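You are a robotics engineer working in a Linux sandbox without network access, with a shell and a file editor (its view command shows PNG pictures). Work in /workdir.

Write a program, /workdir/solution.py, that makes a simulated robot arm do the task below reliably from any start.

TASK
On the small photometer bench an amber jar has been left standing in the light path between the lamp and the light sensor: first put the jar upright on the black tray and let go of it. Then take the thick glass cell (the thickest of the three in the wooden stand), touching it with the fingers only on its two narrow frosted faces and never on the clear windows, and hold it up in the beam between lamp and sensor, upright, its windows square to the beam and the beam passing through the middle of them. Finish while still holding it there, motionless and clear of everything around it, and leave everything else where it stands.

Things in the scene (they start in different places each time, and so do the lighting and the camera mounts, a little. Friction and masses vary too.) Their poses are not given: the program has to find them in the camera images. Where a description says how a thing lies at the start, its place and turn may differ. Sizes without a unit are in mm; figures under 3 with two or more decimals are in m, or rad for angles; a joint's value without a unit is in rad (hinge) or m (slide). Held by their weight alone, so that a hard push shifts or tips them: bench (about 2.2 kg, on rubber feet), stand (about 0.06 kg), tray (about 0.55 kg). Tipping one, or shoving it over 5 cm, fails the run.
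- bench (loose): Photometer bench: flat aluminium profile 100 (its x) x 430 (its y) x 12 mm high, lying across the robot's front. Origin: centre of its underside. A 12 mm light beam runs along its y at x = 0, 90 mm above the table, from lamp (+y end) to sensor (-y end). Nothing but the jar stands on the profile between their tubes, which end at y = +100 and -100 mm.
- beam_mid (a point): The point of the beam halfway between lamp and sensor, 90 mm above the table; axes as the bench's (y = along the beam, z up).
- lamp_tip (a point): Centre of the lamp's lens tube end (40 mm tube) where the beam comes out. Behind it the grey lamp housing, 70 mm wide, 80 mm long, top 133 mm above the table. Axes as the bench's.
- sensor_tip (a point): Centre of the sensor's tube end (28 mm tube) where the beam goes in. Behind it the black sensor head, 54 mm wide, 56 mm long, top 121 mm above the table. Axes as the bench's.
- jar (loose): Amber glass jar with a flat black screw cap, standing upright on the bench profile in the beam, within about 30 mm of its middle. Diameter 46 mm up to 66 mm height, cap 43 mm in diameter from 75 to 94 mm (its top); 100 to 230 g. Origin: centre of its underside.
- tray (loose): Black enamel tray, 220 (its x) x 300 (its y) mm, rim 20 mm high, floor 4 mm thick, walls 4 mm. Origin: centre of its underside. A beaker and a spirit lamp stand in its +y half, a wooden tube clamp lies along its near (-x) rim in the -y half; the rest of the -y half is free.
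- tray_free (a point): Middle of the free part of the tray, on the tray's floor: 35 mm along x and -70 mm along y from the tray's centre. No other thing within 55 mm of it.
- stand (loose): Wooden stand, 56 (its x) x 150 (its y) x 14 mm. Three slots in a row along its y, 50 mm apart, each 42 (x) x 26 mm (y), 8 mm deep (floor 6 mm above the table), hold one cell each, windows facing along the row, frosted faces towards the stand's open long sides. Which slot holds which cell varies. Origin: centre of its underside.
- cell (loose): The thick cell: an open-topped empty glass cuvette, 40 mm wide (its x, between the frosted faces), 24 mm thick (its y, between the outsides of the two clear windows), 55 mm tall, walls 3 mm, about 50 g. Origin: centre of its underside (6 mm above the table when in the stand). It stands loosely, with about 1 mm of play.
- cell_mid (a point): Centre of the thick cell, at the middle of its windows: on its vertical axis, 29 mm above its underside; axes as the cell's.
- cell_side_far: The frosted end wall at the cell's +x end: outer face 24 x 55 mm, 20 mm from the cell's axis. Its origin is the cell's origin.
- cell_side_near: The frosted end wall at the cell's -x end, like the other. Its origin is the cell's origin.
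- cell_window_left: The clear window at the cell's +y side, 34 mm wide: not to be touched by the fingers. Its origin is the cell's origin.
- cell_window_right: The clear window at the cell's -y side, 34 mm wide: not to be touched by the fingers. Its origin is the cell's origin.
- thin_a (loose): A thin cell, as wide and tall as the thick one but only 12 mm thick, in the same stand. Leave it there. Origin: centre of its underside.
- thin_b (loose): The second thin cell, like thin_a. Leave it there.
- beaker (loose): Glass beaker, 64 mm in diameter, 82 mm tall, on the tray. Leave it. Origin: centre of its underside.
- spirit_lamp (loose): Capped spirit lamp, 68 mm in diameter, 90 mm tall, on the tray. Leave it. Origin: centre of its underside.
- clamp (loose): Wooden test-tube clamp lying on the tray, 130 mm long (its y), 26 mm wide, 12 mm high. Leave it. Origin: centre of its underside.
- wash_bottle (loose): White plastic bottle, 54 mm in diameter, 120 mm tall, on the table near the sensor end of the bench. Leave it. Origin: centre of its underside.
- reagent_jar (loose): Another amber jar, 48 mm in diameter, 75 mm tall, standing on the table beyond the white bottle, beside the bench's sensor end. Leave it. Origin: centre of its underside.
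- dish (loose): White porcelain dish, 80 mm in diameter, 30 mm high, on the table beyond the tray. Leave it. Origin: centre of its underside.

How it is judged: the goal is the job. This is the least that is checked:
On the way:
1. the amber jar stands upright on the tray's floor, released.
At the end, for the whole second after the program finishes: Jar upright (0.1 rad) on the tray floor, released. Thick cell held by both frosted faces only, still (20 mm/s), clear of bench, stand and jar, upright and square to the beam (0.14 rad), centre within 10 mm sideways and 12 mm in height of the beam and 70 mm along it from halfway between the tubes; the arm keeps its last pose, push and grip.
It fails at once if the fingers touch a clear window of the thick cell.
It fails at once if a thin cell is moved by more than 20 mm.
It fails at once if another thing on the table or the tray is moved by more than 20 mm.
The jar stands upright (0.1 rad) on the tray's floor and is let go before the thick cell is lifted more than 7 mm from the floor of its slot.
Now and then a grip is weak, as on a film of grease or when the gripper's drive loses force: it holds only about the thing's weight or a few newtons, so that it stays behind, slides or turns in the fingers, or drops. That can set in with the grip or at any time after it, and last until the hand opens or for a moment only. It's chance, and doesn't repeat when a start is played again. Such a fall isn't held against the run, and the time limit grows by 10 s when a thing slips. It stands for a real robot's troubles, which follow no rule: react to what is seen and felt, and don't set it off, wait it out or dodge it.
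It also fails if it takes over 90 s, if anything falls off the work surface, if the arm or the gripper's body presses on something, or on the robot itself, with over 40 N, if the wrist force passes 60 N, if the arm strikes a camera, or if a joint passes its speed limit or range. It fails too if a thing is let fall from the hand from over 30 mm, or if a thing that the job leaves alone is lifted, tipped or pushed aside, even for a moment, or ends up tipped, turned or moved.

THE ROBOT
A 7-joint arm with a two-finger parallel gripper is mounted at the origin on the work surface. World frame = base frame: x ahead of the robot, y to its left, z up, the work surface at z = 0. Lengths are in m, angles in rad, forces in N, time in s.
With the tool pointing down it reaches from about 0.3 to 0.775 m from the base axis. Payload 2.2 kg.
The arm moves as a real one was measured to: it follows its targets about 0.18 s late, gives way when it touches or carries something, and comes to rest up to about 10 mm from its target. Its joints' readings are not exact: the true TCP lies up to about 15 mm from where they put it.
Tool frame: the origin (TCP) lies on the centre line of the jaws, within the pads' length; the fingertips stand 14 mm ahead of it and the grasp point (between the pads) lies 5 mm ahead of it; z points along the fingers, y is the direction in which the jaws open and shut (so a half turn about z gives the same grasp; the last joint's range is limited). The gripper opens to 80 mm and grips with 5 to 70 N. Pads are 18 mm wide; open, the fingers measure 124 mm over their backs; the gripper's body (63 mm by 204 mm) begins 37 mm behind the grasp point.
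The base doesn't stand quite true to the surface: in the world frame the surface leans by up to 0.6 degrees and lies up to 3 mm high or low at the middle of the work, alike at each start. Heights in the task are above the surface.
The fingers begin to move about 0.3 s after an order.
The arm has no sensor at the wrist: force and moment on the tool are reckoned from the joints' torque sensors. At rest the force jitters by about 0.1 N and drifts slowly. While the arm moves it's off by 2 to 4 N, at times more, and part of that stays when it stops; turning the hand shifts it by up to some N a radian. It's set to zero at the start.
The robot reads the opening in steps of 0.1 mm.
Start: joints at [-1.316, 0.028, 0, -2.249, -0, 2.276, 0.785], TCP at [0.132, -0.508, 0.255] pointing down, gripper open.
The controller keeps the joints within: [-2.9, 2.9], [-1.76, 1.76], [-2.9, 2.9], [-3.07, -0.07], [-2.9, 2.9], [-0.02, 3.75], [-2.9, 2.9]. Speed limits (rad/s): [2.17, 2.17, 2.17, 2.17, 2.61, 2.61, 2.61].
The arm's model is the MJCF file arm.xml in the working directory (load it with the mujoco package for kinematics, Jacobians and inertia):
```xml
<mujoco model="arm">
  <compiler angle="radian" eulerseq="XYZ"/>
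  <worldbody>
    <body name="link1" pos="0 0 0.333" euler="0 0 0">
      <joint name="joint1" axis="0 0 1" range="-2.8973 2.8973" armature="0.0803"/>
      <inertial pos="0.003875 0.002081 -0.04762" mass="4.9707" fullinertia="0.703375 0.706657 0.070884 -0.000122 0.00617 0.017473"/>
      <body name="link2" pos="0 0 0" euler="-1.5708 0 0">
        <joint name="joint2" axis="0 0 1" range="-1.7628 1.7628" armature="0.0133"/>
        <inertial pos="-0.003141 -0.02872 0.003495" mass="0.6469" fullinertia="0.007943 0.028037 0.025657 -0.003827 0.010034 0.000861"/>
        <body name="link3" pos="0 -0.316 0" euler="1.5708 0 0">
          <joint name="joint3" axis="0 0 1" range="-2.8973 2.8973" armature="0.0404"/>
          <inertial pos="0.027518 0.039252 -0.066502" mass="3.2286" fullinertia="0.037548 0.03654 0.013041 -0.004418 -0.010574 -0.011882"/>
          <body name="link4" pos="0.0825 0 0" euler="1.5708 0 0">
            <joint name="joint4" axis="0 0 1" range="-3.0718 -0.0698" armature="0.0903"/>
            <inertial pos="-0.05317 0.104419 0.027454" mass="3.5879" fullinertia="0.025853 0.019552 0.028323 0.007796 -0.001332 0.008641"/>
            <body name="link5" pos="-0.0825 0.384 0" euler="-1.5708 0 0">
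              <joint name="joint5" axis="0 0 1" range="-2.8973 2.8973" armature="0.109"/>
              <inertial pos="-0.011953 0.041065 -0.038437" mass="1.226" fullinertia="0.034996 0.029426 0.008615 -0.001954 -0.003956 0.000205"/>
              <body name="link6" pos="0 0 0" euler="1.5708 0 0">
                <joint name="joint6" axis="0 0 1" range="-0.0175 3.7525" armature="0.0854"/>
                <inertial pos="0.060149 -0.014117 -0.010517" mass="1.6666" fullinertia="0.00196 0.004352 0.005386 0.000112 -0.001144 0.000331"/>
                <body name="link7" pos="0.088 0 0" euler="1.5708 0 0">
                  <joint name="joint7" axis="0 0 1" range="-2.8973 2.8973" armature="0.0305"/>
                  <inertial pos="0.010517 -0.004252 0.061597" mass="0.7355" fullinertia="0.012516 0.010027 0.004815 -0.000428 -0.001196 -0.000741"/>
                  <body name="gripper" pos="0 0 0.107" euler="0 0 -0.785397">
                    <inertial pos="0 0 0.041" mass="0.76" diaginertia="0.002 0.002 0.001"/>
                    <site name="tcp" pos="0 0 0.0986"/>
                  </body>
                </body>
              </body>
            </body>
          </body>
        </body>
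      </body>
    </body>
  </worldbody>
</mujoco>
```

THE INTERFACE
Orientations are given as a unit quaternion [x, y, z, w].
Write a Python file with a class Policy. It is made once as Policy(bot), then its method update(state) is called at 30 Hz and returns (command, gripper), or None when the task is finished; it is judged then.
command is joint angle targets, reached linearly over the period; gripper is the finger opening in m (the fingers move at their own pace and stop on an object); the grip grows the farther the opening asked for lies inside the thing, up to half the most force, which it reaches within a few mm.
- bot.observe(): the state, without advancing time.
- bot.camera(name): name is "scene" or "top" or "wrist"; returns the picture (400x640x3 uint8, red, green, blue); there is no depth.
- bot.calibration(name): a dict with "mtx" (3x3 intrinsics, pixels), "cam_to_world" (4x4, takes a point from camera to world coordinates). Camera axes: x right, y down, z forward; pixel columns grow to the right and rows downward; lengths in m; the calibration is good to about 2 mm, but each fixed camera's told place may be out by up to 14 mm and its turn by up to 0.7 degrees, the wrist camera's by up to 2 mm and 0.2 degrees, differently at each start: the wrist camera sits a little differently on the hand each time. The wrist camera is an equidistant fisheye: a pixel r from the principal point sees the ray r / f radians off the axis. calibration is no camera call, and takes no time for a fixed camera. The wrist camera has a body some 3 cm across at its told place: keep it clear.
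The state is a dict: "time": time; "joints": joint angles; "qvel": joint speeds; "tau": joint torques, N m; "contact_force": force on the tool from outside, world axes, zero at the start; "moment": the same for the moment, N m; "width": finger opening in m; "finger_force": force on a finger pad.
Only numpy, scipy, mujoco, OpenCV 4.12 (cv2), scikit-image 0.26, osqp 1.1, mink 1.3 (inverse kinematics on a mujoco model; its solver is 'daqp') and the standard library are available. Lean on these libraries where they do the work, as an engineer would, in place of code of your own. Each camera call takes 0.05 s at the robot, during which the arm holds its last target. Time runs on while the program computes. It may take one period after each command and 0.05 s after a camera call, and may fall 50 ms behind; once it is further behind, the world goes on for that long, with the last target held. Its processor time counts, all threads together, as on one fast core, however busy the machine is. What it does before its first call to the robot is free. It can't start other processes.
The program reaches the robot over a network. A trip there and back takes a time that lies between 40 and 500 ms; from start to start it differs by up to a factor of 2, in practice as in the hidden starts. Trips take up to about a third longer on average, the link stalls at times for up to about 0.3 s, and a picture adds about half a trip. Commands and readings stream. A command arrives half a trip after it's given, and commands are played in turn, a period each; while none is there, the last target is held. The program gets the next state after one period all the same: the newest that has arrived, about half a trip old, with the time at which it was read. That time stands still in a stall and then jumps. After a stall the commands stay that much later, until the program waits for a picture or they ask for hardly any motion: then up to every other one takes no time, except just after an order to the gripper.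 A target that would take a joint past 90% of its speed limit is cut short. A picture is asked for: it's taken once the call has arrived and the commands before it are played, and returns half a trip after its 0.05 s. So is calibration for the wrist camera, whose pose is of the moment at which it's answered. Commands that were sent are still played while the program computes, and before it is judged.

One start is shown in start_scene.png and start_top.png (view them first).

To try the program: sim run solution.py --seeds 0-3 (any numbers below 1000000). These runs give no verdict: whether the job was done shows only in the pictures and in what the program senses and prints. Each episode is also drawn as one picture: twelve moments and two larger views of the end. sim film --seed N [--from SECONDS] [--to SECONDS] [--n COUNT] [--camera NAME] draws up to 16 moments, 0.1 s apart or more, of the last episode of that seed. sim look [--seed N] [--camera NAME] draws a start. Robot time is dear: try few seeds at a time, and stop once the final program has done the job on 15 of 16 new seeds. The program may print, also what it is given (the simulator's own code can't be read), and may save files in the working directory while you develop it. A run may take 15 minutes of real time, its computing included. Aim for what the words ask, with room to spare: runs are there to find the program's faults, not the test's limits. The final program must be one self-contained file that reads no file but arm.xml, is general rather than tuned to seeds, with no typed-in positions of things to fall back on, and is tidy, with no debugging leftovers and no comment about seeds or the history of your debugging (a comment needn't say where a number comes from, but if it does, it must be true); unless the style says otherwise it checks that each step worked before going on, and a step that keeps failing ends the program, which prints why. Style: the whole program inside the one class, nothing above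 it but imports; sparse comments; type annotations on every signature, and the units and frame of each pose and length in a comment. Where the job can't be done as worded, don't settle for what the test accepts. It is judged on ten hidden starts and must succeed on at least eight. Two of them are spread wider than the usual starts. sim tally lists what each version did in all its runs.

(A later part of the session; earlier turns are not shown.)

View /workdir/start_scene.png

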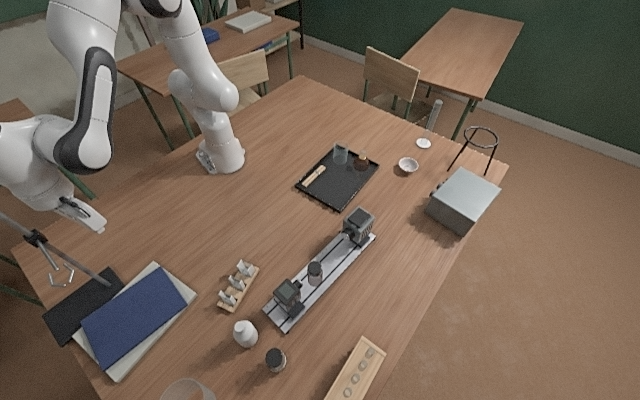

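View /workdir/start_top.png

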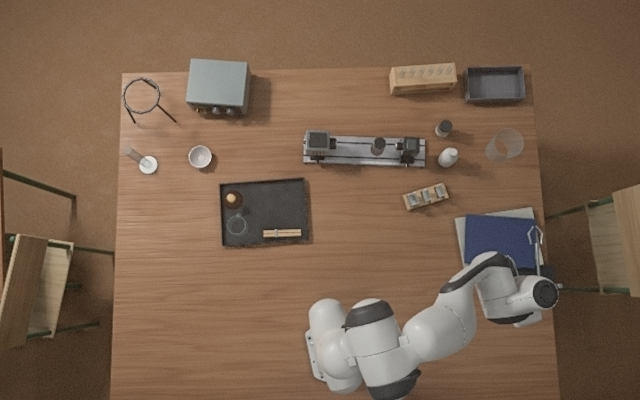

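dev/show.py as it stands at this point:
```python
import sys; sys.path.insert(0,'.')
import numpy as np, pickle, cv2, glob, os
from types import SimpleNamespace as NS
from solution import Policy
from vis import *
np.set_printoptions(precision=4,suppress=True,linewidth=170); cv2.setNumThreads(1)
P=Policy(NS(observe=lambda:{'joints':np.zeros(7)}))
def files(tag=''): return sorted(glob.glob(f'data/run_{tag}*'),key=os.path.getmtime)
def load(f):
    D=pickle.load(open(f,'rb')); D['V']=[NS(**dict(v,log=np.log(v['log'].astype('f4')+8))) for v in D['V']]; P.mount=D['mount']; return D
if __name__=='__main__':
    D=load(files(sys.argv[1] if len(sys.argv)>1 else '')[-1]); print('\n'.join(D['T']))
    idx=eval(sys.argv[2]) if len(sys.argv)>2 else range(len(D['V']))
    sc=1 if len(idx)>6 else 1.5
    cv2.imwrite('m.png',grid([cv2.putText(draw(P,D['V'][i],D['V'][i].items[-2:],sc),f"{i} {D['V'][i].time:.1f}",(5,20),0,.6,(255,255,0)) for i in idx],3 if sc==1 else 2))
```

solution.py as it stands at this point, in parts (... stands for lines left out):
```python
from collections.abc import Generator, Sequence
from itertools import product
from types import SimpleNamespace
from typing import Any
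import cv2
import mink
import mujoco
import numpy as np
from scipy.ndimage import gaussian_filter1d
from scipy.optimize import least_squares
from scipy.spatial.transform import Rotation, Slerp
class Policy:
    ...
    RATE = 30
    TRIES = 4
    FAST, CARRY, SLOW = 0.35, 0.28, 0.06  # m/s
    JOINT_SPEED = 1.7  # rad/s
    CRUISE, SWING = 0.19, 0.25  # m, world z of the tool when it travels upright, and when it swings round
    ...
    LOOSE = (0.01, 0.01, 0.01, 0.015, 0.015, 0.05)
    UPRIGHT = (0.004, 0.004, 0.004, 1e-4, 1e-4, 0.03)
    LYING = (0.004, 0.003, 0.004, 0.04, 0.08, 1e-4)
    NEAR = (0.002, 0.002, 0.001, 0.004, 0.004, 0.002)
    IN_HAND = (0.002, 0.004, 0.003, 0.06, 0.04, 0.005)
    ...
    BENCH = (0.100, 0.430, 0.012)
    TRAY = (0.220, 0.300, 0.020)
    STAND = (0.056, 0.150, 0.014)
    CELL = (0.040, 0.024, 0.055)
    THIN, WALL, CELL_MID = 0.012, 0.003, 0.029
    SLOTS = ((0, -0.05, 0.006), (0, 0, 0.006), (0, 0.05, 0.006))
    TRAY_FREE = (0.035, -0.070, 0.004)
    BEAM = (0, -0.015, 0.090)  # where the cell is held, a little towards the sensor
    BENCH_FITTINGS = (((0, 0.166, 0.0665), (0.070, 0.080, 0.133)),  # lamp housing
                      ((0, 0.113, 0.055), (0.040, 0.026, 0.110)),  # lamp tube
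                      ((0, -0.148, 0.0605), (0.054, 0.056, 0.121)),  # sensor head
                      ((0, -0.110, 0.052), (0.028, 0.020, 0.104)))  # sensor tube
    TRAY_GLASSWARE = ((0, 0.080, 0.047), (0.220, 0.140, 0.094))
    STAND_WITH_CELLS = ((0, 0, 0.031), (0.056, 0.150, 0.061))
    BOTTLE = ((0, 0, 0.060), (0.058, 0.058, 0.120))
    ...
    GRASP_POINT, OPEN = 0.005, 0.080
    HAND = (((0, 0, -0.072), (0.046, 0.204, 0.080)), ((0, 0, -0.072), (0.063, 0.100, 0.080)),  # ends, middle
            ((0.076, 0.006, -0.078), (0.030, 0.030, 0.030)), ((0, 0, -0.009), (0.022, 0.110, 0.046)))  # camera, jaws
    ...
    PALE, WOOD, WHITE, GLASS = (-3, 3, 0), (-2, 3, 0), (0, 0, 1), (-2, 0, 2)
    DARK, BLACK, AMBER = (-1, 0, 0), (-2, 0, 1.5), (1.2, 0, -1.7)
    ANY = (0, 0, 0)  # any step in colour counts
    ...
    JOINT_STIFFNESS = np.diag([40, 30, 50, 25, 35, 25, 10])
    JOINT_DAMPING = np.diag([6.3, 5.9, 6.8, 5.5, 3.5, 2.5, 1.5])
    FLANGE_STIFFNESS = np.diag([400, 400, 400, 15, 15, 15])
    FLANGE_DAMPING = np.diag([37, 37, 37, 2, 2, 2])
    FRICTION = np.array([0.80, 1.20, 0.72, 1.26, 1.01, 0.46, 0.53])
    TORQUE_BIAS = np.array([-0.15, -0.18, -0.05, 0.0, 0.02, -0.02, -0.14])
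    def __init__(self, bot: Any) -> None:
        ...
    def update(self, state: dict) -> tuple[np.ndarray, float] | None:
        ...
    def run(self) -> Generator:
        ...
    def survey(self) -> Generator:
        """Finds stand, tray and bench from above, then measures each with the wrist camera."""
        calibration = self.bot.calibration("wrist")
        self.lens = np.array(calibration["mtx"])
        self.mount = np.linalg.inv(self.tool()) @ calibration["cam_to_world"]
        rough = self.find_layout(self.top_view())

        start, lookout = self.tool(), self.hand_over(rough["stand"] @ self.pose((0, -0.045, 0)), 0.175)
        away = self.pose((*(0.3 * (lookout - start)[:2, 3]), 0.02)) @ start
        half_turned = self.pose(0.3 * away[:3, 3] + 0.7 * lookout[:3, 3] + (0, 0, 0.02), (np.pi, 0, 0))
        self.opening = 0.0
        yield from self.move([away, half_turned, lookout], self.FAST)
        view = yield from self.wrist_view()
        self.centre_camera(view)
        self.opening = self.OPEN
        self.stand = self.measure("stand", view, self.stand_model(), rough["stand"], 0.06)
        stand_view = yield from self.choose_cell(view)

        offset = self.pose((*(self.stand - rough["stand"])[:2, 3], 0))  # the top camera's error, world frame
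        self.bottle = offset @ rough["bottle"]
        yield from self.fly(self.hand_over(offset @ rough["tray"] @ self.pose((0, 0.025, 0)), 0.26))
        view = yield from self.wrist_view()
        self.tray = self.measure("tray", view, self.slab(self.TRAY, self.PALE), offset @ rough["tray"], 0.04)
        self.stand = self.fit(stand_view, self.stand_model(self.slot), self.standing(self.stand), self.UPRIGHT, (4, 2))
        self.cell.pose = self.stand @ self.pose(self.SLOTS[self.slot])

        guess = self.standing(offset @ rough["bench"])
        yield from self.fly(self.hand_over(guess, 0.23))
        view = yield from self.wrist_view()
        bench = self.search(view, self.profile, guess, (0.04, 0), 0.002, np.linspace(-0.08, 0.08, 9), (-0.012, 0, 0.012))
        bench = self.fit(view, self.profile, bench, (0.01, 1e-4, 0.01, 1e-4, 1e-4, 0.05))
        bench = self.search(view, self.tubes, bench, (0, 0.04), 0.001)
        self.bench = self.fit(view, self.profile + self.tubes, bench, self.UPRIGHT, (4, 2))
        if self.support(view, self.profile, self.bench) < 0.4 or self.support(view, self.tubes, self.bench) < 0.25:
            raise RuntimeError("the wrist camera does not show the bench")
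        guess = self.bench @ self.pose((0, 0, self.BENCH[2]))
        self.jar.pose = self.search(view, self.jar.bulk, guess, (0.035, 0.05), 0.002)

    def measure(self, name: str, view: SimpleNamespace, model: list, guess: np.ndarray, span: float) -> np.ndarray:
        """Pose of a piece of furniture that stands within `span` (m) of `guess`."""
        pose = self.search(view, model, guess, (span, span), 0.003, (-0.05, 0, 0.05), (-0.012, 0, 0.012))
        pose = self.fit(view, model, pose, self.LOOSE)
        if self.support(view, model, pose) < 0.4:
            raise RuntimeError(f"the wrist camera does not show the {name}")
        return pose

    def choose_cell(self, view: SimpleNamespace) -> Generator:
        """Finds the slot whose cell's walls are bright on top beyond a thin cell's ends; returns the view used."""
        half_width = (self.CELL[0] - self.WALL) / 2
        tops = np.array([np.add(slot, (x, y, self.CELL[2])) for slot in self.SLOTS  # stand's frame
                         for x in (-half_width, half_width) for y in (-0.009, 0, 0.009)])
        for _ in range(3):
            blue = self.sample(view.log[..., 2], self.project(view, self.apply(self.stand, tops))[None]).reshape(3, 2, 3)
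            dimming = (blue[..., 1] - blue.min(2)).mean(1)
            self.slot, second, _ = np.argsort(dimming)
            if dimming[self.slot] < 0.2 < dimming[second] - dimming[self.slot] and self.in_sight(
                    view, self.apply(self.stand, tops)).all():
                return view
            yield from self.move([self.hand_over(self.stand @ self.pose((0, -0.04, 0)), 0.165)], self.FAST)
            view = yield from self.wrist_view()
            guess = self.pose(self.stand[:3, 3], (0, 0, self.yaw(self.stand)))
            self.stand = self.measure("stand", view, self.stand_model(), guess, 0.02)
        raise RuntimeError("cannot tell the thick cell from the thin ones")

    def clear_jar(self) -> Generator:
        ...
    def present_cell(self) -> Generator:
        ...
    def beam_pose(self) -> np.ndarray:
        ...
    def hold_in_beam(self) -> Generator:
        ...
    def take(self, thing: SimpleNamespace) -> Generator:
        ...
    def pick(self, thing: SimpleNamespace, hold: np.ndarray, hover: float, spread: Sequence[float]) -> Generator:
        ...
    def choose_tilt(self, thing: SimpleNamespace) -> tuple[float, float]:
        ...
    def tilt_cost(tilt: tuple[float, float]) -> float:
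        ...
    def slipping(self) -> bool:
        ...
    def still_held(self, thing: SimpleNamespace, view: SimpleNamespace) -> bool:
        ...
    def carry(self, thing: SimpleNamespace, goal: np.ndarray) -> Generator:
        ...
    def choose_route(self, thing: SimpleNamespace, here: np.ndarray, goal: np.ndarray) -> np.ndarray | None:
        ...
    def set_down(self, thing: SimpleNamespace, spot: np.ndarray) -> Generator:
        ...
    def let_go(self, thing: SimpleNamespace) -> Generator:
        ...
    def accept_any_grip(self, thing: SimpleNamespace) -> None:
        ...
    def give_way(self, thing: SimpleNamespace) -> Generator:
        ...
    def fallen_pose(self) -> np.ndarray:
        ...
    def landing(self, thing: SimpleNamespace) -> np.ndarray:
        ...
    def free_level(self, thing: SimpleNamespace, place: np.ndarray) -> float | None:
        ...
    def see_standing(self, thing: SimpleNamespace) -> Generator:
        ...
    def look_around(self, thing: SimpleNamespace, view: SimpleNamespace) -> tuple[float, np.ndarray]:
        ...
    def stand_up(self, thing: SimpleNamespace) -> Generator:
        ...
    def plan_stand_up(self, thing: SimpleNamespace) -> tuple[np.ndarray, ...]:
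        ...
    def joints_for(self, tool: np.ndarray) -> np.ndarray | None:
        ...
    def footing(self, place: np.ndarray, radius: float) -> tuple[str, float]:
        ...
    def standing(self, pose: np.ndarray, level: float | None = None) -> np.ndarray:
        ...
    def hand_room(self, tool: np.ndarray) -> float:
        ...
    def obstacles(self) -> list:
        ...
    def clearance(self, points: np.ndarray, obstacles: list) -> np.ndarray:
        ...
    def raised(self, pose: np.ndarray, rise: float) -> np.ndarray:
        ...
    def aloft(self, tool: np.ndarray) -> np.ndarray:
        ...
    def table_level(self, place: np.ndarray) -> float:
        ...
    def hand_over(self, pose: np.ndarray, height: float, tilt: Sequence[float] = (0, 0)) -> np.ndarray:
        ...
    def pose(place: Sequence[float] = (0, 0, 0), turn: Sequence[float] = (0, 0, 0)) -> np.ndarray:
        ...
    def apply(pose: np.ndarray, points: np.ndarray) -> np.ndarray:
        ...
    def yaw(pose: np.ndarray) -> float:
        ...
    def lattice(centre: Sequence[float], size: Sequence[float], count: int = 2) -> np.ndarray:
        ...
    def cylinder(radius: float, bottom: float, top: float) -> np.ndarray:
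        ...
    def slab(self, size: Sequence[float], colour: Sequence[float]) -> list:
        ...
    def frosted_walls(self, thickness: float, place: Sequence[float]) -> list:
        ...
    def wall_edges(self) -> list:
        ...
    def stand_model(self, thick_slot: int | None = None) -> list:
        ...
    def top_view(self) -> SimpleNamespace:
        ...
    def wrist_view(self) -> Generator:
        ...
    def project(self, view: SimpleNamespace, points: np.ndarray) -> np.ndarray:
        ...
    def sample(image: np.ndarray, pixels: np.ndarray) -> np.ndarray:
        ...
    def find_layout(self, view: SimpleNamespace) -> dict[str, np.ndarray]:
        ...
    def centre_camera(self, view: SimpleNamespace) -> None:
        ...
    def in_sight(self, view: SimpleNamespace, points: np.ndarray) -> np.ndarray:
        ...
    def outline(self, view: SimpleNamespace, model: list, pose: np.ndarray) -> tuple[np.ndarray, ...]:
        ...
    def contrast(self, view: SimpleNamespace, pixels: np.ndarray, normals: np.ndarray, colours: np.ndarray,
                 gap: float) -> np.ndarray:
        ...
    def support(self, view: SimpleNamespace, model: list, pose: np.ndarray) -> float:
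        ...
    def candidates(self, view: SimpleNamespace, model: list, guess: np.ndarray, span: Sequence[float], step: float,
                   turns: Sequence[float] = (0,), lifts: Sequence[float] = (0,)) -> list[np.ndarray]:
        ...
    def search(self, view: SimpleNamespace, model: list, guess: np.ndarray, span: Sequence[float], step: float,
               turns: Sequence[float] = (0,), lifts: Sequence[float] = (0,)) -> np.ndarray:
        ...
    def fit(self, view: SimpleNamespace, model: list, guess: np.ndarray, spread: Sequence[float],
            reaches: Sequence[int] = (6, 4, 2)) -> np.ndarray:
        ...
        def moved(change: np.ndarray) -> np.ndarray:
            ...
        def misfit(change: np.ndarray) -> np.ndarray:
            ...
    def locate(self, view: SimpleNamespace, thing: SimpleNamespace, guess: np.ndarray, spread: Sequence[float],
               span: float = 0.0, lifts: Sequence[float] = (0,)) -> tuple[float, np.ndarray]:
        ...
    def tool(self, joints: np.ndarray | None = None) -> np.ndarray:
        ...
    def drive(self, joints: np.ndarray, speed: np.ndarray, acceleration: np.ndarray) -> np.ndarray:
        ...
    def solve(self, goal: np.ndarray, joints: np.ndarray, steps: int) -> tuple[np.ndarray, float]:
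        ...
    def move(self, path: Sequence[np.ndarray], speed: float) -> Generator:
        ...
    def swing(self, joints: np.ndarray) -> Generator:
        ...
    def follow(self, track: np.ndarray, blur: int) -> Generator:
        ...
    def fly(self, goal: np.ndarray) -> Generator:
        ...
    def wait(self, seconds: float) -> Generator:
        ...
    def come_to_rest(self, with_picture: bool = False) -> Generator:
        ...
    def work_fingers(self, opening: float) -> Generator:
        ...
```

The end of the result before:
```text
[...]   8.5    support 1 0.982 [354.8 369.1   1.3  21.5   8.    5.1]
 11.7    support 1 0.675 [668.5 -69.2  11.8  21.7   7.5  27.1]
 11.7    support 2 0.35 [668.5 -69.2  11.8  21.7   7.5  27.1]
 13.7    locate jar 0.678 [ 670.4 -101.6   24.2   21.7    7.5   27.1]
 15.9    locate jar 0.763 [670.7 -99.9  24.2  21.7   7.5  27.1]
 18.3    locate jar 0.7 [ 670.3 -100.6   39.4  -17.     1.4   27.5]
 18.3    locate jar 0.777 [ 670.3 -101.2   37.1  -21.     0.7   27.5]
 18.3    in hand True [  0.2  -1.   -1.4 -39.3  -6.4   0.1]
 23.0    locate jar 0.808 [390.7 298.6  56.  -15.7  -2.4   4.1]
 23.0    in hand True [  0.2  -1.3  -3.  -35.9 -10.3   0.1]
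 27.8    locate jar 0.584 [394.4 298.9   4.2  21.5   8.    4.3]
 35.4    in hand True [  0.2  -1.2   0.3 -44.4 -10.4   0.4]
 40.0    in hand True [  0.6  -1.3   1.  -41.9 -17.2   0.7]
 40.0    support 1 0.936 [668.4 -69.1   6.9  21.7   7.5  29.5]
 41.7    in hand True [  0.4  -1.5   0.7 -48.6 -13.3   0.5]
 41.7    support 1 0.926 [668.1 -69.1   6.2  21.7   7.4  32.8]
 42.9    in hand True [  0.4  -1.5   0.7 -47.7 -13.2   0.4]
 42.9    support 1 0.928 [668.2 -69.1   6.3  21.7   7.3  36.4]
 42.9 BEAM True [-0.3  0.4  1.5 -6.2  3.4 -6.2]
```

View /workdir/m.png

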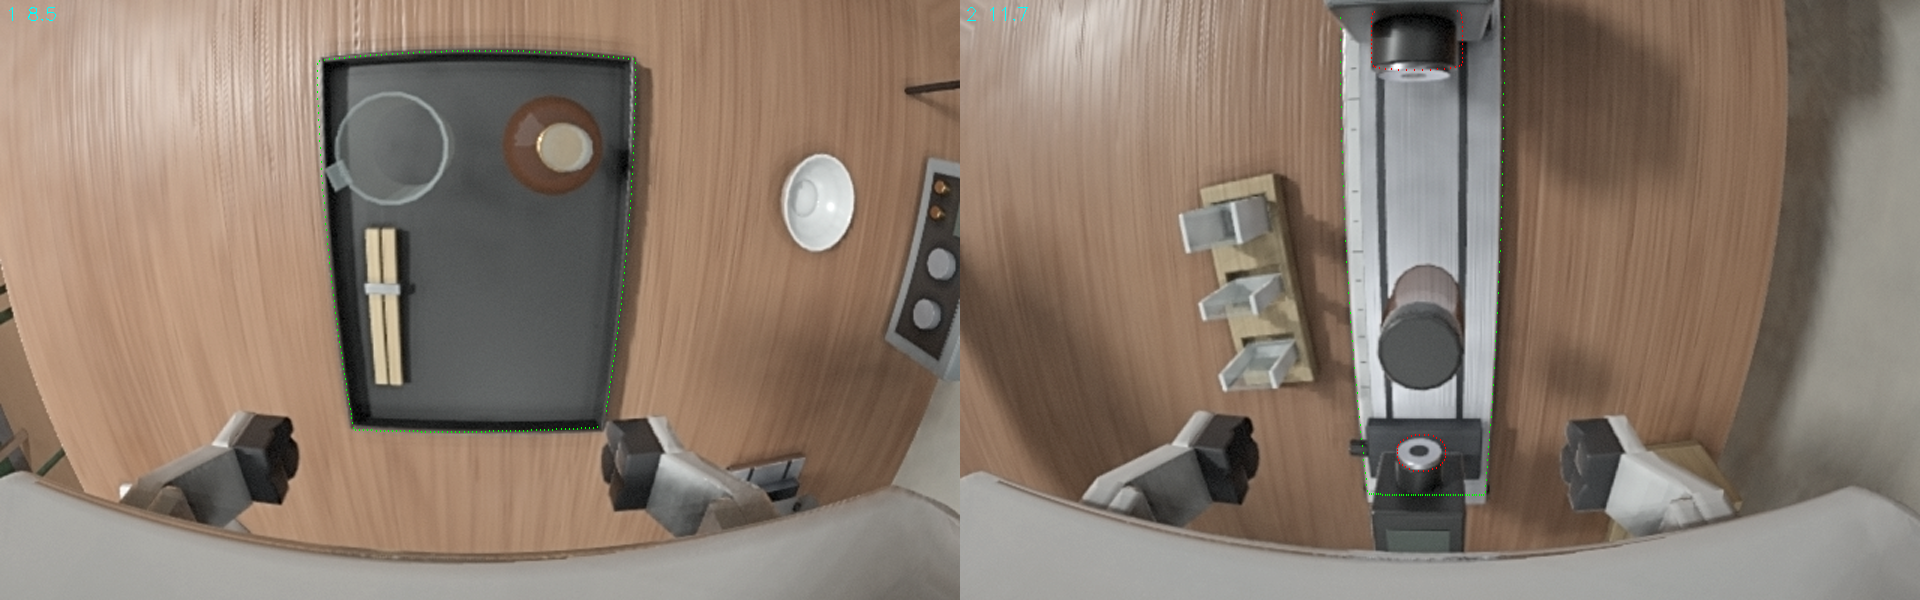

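```bash
cd /workdir && cat > dev/t13.py <<'EOF'
import sys; sys.path.insert(0,'dev'); sys.path.insert(0,'.')
from show import *
D=load(files('530_094')[-1]); v=D['V'][1]; m,p=v.items[-1]
q=p.copy(); q[:3,:3]=Rotation_=__import__('scipy.spatial.transform',fromlist=['R']).Rotation.from_euler('xyz',[-.015,-.01,.005]).as_matrix()
q=P.fit(v,m,q,P.UPRIGHT)
print(q[:3,3],P.support(v,m,q),P.support(v,m,p))
img=np.clip(np.exp(v.log)-8,0,255).astype('u1')[...,::-1]
S=5; big=cv2.resize(img,None,fx=S,fy=S,interpolation=cv2.INTER_CUBIC)
for pose,c in((p,(0,255,0)),(q,(255,0,255))):
    pts,_,_=P.outline(v,m,pose)
    for u in P.project(v,P.apply(pose,pts))[::2]: cv2.circle(big,tuple(((u+.5)*S).astype(int)),1,c,-1)
cv2.imwrite('m.png',big[20*S:300*S,195*S:440*S])
seen=set()
for f in files()[::-1]:
    tag=f[9:16]
    if tag in seen: continue
    D=load(f); seen.add(tag)
    vs=[x for x in D['V'] if any(len(m)==1 for m,p in x.items)]
    if not vs: continue
    tv=vs[0]; tp=[p for m,p in tv.items if len(m)==1][0]
    g=P.pose(tp[:3,3],(0,0,P.yaw(tp)))
    out=[]
    for col in (P.PALE,P.DARK,(-2,1,0),(-3,2,0)):
        r=P.fit(tv,P.slab(P.TRAY,col),g,P.LOOSE); out.append(np.r_[r[2,1],-r[2,0],r[2,3]].__mul__(1000).round())
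    print(tag,*out,[t.split('True')[1] for t in D['T'] if 'in hand True' in t][-1:])
EOF
python dev/t13.py
```

View /workdir/m.png

```text
[ 0.356   0.37   -0.0028] 0.961813001304957 0.9816831820632365
530_094 [17. 10.  1.] [-16. -17.  -6.] [-15. -17.  -6.] [-16. -16.  -7.] [' [  0.4  -1.5   0.7 -47.7 -13.2   0.4]']
385_184 [-14. -14.   6.] [-21.  -8.  -3.] [-22.  -7.  -3.] [-21.  -7.  -3.] [' [ -0.7  -0.6  -0.5 -11.4   4.7  -0.1]']
515_309 [-10. -11.   1.] [-15. -12.  -5.] [-14. -13.  -5.] [  7. -12.  -3.] [' [-1.1 -0.6 -0.  -6.2  9.7  0.2]']
530_179 [-17. -18.   1.] [-24. -17.  -6.] [-24. -16.  -6.] [-24. -16.  -5.] [' [ 0.1 -0.1 -0.4 -3.3 -1.1  0. ]']
420_254 [ -9. -10.   4.] [ -9. -10.  -6.] [-10. -11.  -5.] [-11. -13.  -5.] [' [-0.7 -0.3  1.2 -3.3  2.2 -0.8]']
425_334 [-24.  -7.   1.] [  5. -16.  -4.] [  5. -17.  -4.] [  5. -17.  -4.] [' [ 0.4 -0.4  2.1 -0.6  1.9 -0.8]']
395_259 [-3. -9. -2.] [ 1. -9. -4.] [  2. -10.  -4.] [  2. -11.  -5.] [' [  1.5  -0.5   0.4 -11.1  -9.2   0.1]']
480_284 [-14. -19. -12.] [ -1.  -7. -10.] [ 0. -5. -9.] [-4. -0. -9.] [' [-1.  -0.2 -0.2 -1.3 11.5 -0.3]']
530_174 [-12. -13.  -2.] [ -3. -13.  -5.] [ -2. -14.  -5.] [ -3. -14.  -5.] [' [ -0.7  -0.5   1.2 -18.9   7.4  -0.1]']
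485_214 [-13. -13.   0.] [-22. -14.  -6.] [-22. -14.  -6.] [-22. -14.  -6.] [' [-0.6 -0.5 -0.1 -6.5  3.8  0. ]']
395_314 [ -4. -21.   3.] [-18. -18.  -5.] [-18. -17.  -5.] [ 14. -16.  -1.] [' [ -1.5  -1.    0.4 -15.8  18.   -0.2]']
470_334 [-9. -6. -0.] [-14.  -9.  -6.] [-13. -10.  -6.] [-14.  -9.  -6.] [' [-0.7 -0.4 -0.2 -5.4  1.1 -0.1]']
380_219 [-9. -3. -3.] [-11.  -8.  -9.] [-11.  -8.  -9.] [-12.  -8.  -8.] [' [-0.4 -0.2 -0.1 -6.  -5.6  0.2]']
480_299 [-20. -12.  -0.] [  4. -10.  -5.] [  4. -10.  -5.] [  2. -10.  -5.] [' [ -0.9  -0.5  -0.4 -11.2   5.    0. ]']
480_129 [ -3. -13.   0.] [-17.  -7.  -9.] [-18.  -6.  -9.] [-18.  -7.  -8.] [' [-0.6  0.2 -3.  14.3  1.   0.3]']
400_189 [-17.  -8.   1.] [  3. -13.  -3.] [  3. -14.  -3.] [  3. -14.  -3.] [' [-1.5  0.4  0.6  8.4 21.2 -0.6]']
```

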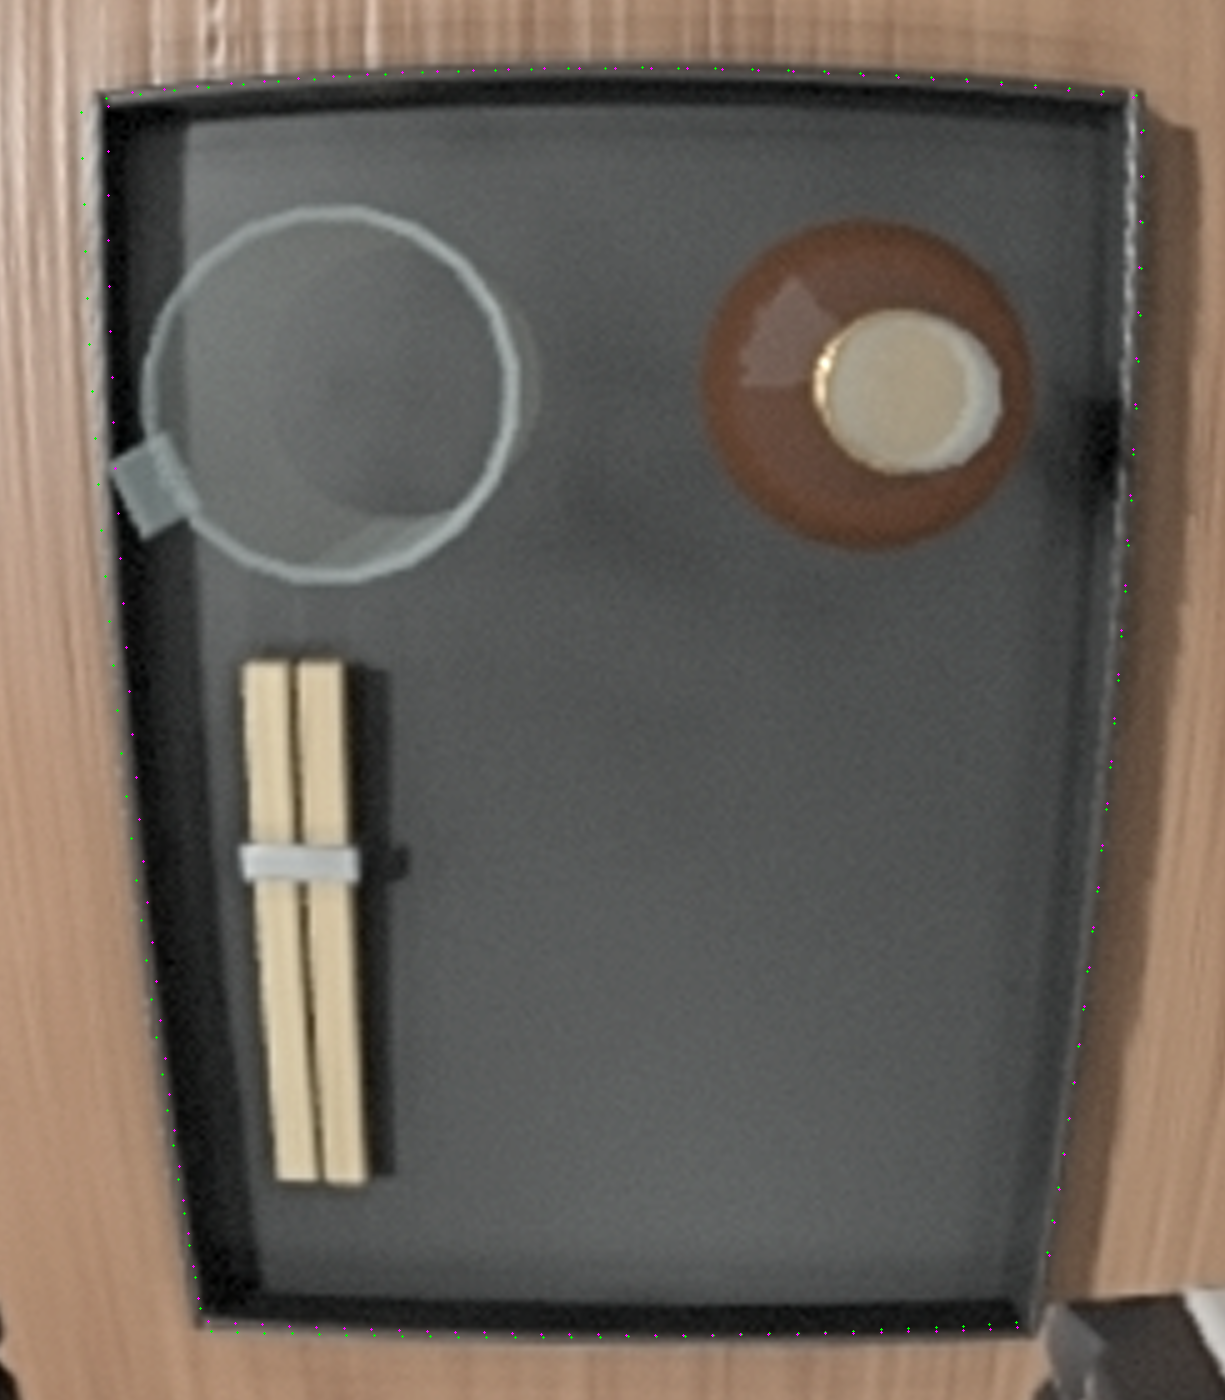

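```bash
cd /workdir && cat > dev/e10.py <<'EOF'
s=open('solution.py').read()
def rep(a,b):
    global s
    assert s.count(a)==1,(s.count(a),a)
    s=s.replace(a,b)
rep('''        view = yield from self.wrist_view()
        self.tray = self.measure("tray", view, self.slab(self.TRAY, self.PALE), offset @ rough["tray"], 0.04)
''','''        self.tray = self.measure_tray((yield from self.wrist_view()), offset @ rough["tray"])
''')
rep('''    def choose_cell(self''','''    def measure_tray(self, view: SimpleNamespace, guess: np.ndarray) -> np.ndarray:
        """Glints on the rim skew its colour edge and its brightness edge differently: the tilt is their mean."""
        tray = self.measure("tray", view, self.slab(self.TRAY, self.PALE), guess, 0.04)
        other = self.fit(view, self.slab(self.TRAY, self.DARK), self.pose(tray[:3, 3], (0, 0, self.yaw(tray))), self.LOOSE)
        return self.pose(tray[:3, 3], Rotation.from_matrix([tray[:3, :3], other[:3, :3]]).mean().as_rotvec())

    def choose_cell(self''')
open('solution.py','w').write(s)
EOF
python dev/e10.py && cat > dev/t14.py <<'EOF'
import sys; sys.path.insert(0,'dev'); sys.path.insert(0,'.')
from show import *
seen=set()
for f in files()[::-1]:
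    tag=f[9:16]
    if tag in seen: continue
    D=load(f); seen.add(tag)
    vs=[x for x in D['V'] if any(len(m)==1 for m,p in x.items)]
    tv=vs[0]; tp=[p for m,p in tv.items if len(m)==1][0]
    r=P.measure_tray(tv,P.pose((tp[0,3]+.01,tp[1,3]-.01,0),(0,0,P.yaw(tp)+.02)))
    print(tag,(np.r_[r[2,1],-r[2,0],r[2,3],P.yaw(r)-P.yaw(tp)]*1000).round())
EOF
python dev/t14.py; md5sum solution.py; sim run solution.py --seeds 300-303 2>&1 | tail -40
```

```text
530_094 [ 2. -3.  1. -4.]
385_184 [-11. -11. -10.  -3.]
515_309 [-12. -11.   1.   2.]
530_179 [-20. -17.   1.  -3.]
420_254 [ -9. -10.   4.  -1.]
425_334 [ -9. -12.   1.  -1.]
395_259 [-1. -9. -2.  0.]
480_284 [ -7. -14. -12.  -4.]
530_174 [ -7. -13.  -2.   0.]
485_214 [-17. -13.   0.   2.]
395_314 [-11. -20.   3.   1.]
470_334 [-12.  -8.  -0.   1.]
380_219 [-10.  -5.  -3.   1.]
480_299 [-5. -9. -1. -1.]
480_129 [-10. -10.   0.   0.]
400_189 [ -7. -11.   1.  -0.]
c789b219f105b5f4fc99b165f3cf88f3  solution.py
seed 300: ran (45.44 s, 0.7 s of it while the program computed)
  peaks (forces smoothed over 0.04 s; joint_speed as a share of its limit): {'wrist_N': 11.24, 'joint_speed': 0.48}
  printed:
    Done at 44.0 s: the jar is on the tray and the thick cell is in the beam.
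seed 301: ran (38.78 s, 0.77 s of it while the program computed)
  peaks (forces smoothed over 0.04 s; joint_speed as a share of its limit): {'wrist_N': 10.74, 'joint_speed': 0.5}
  printed:
    Done at 37.4 s: the jar is on the tray and the thick cell is in the beam.
seed 302: ran (42.18 s, 1.97 s of it while the program computed)
  peaks (forces smoothed over 0.04 s; joint_speed as a share of its limit): {'wrist_N': 7.42, 'joint_speed': 0.56}
  printed:
    Done at 40.3 s: the jar is on the tray and the thick cell is in the beam.
seed 303: ran (44.03 s, 0.82 s of it while the program computed)
  peaks (forces smoothed over 0.04 s; joint_speed as a share of its limit): {'wrist_N': 7.14, 'joint_speed': 0.49}
  printed:
    Done at 42.6 s: the jar is on the tray and the thick cell is in the beam.
seed 300 drawn, picture: /workdir/pics/film_48_300.png
seed 301 drawn, picture: /workdir/pics/film_48_301.png
seed 302 drawn, picture: /workdir/pics/film_48_302.png
seed 303 drawn, picture: /workdir/pics/film_48_303.png
4 run
```

View /workdir/pics/film_48_300.png

View /workdir/pics/film_48_301.png

View /workdir/pics/film_48_302.png

View /workdir/pics/film_48_303.png

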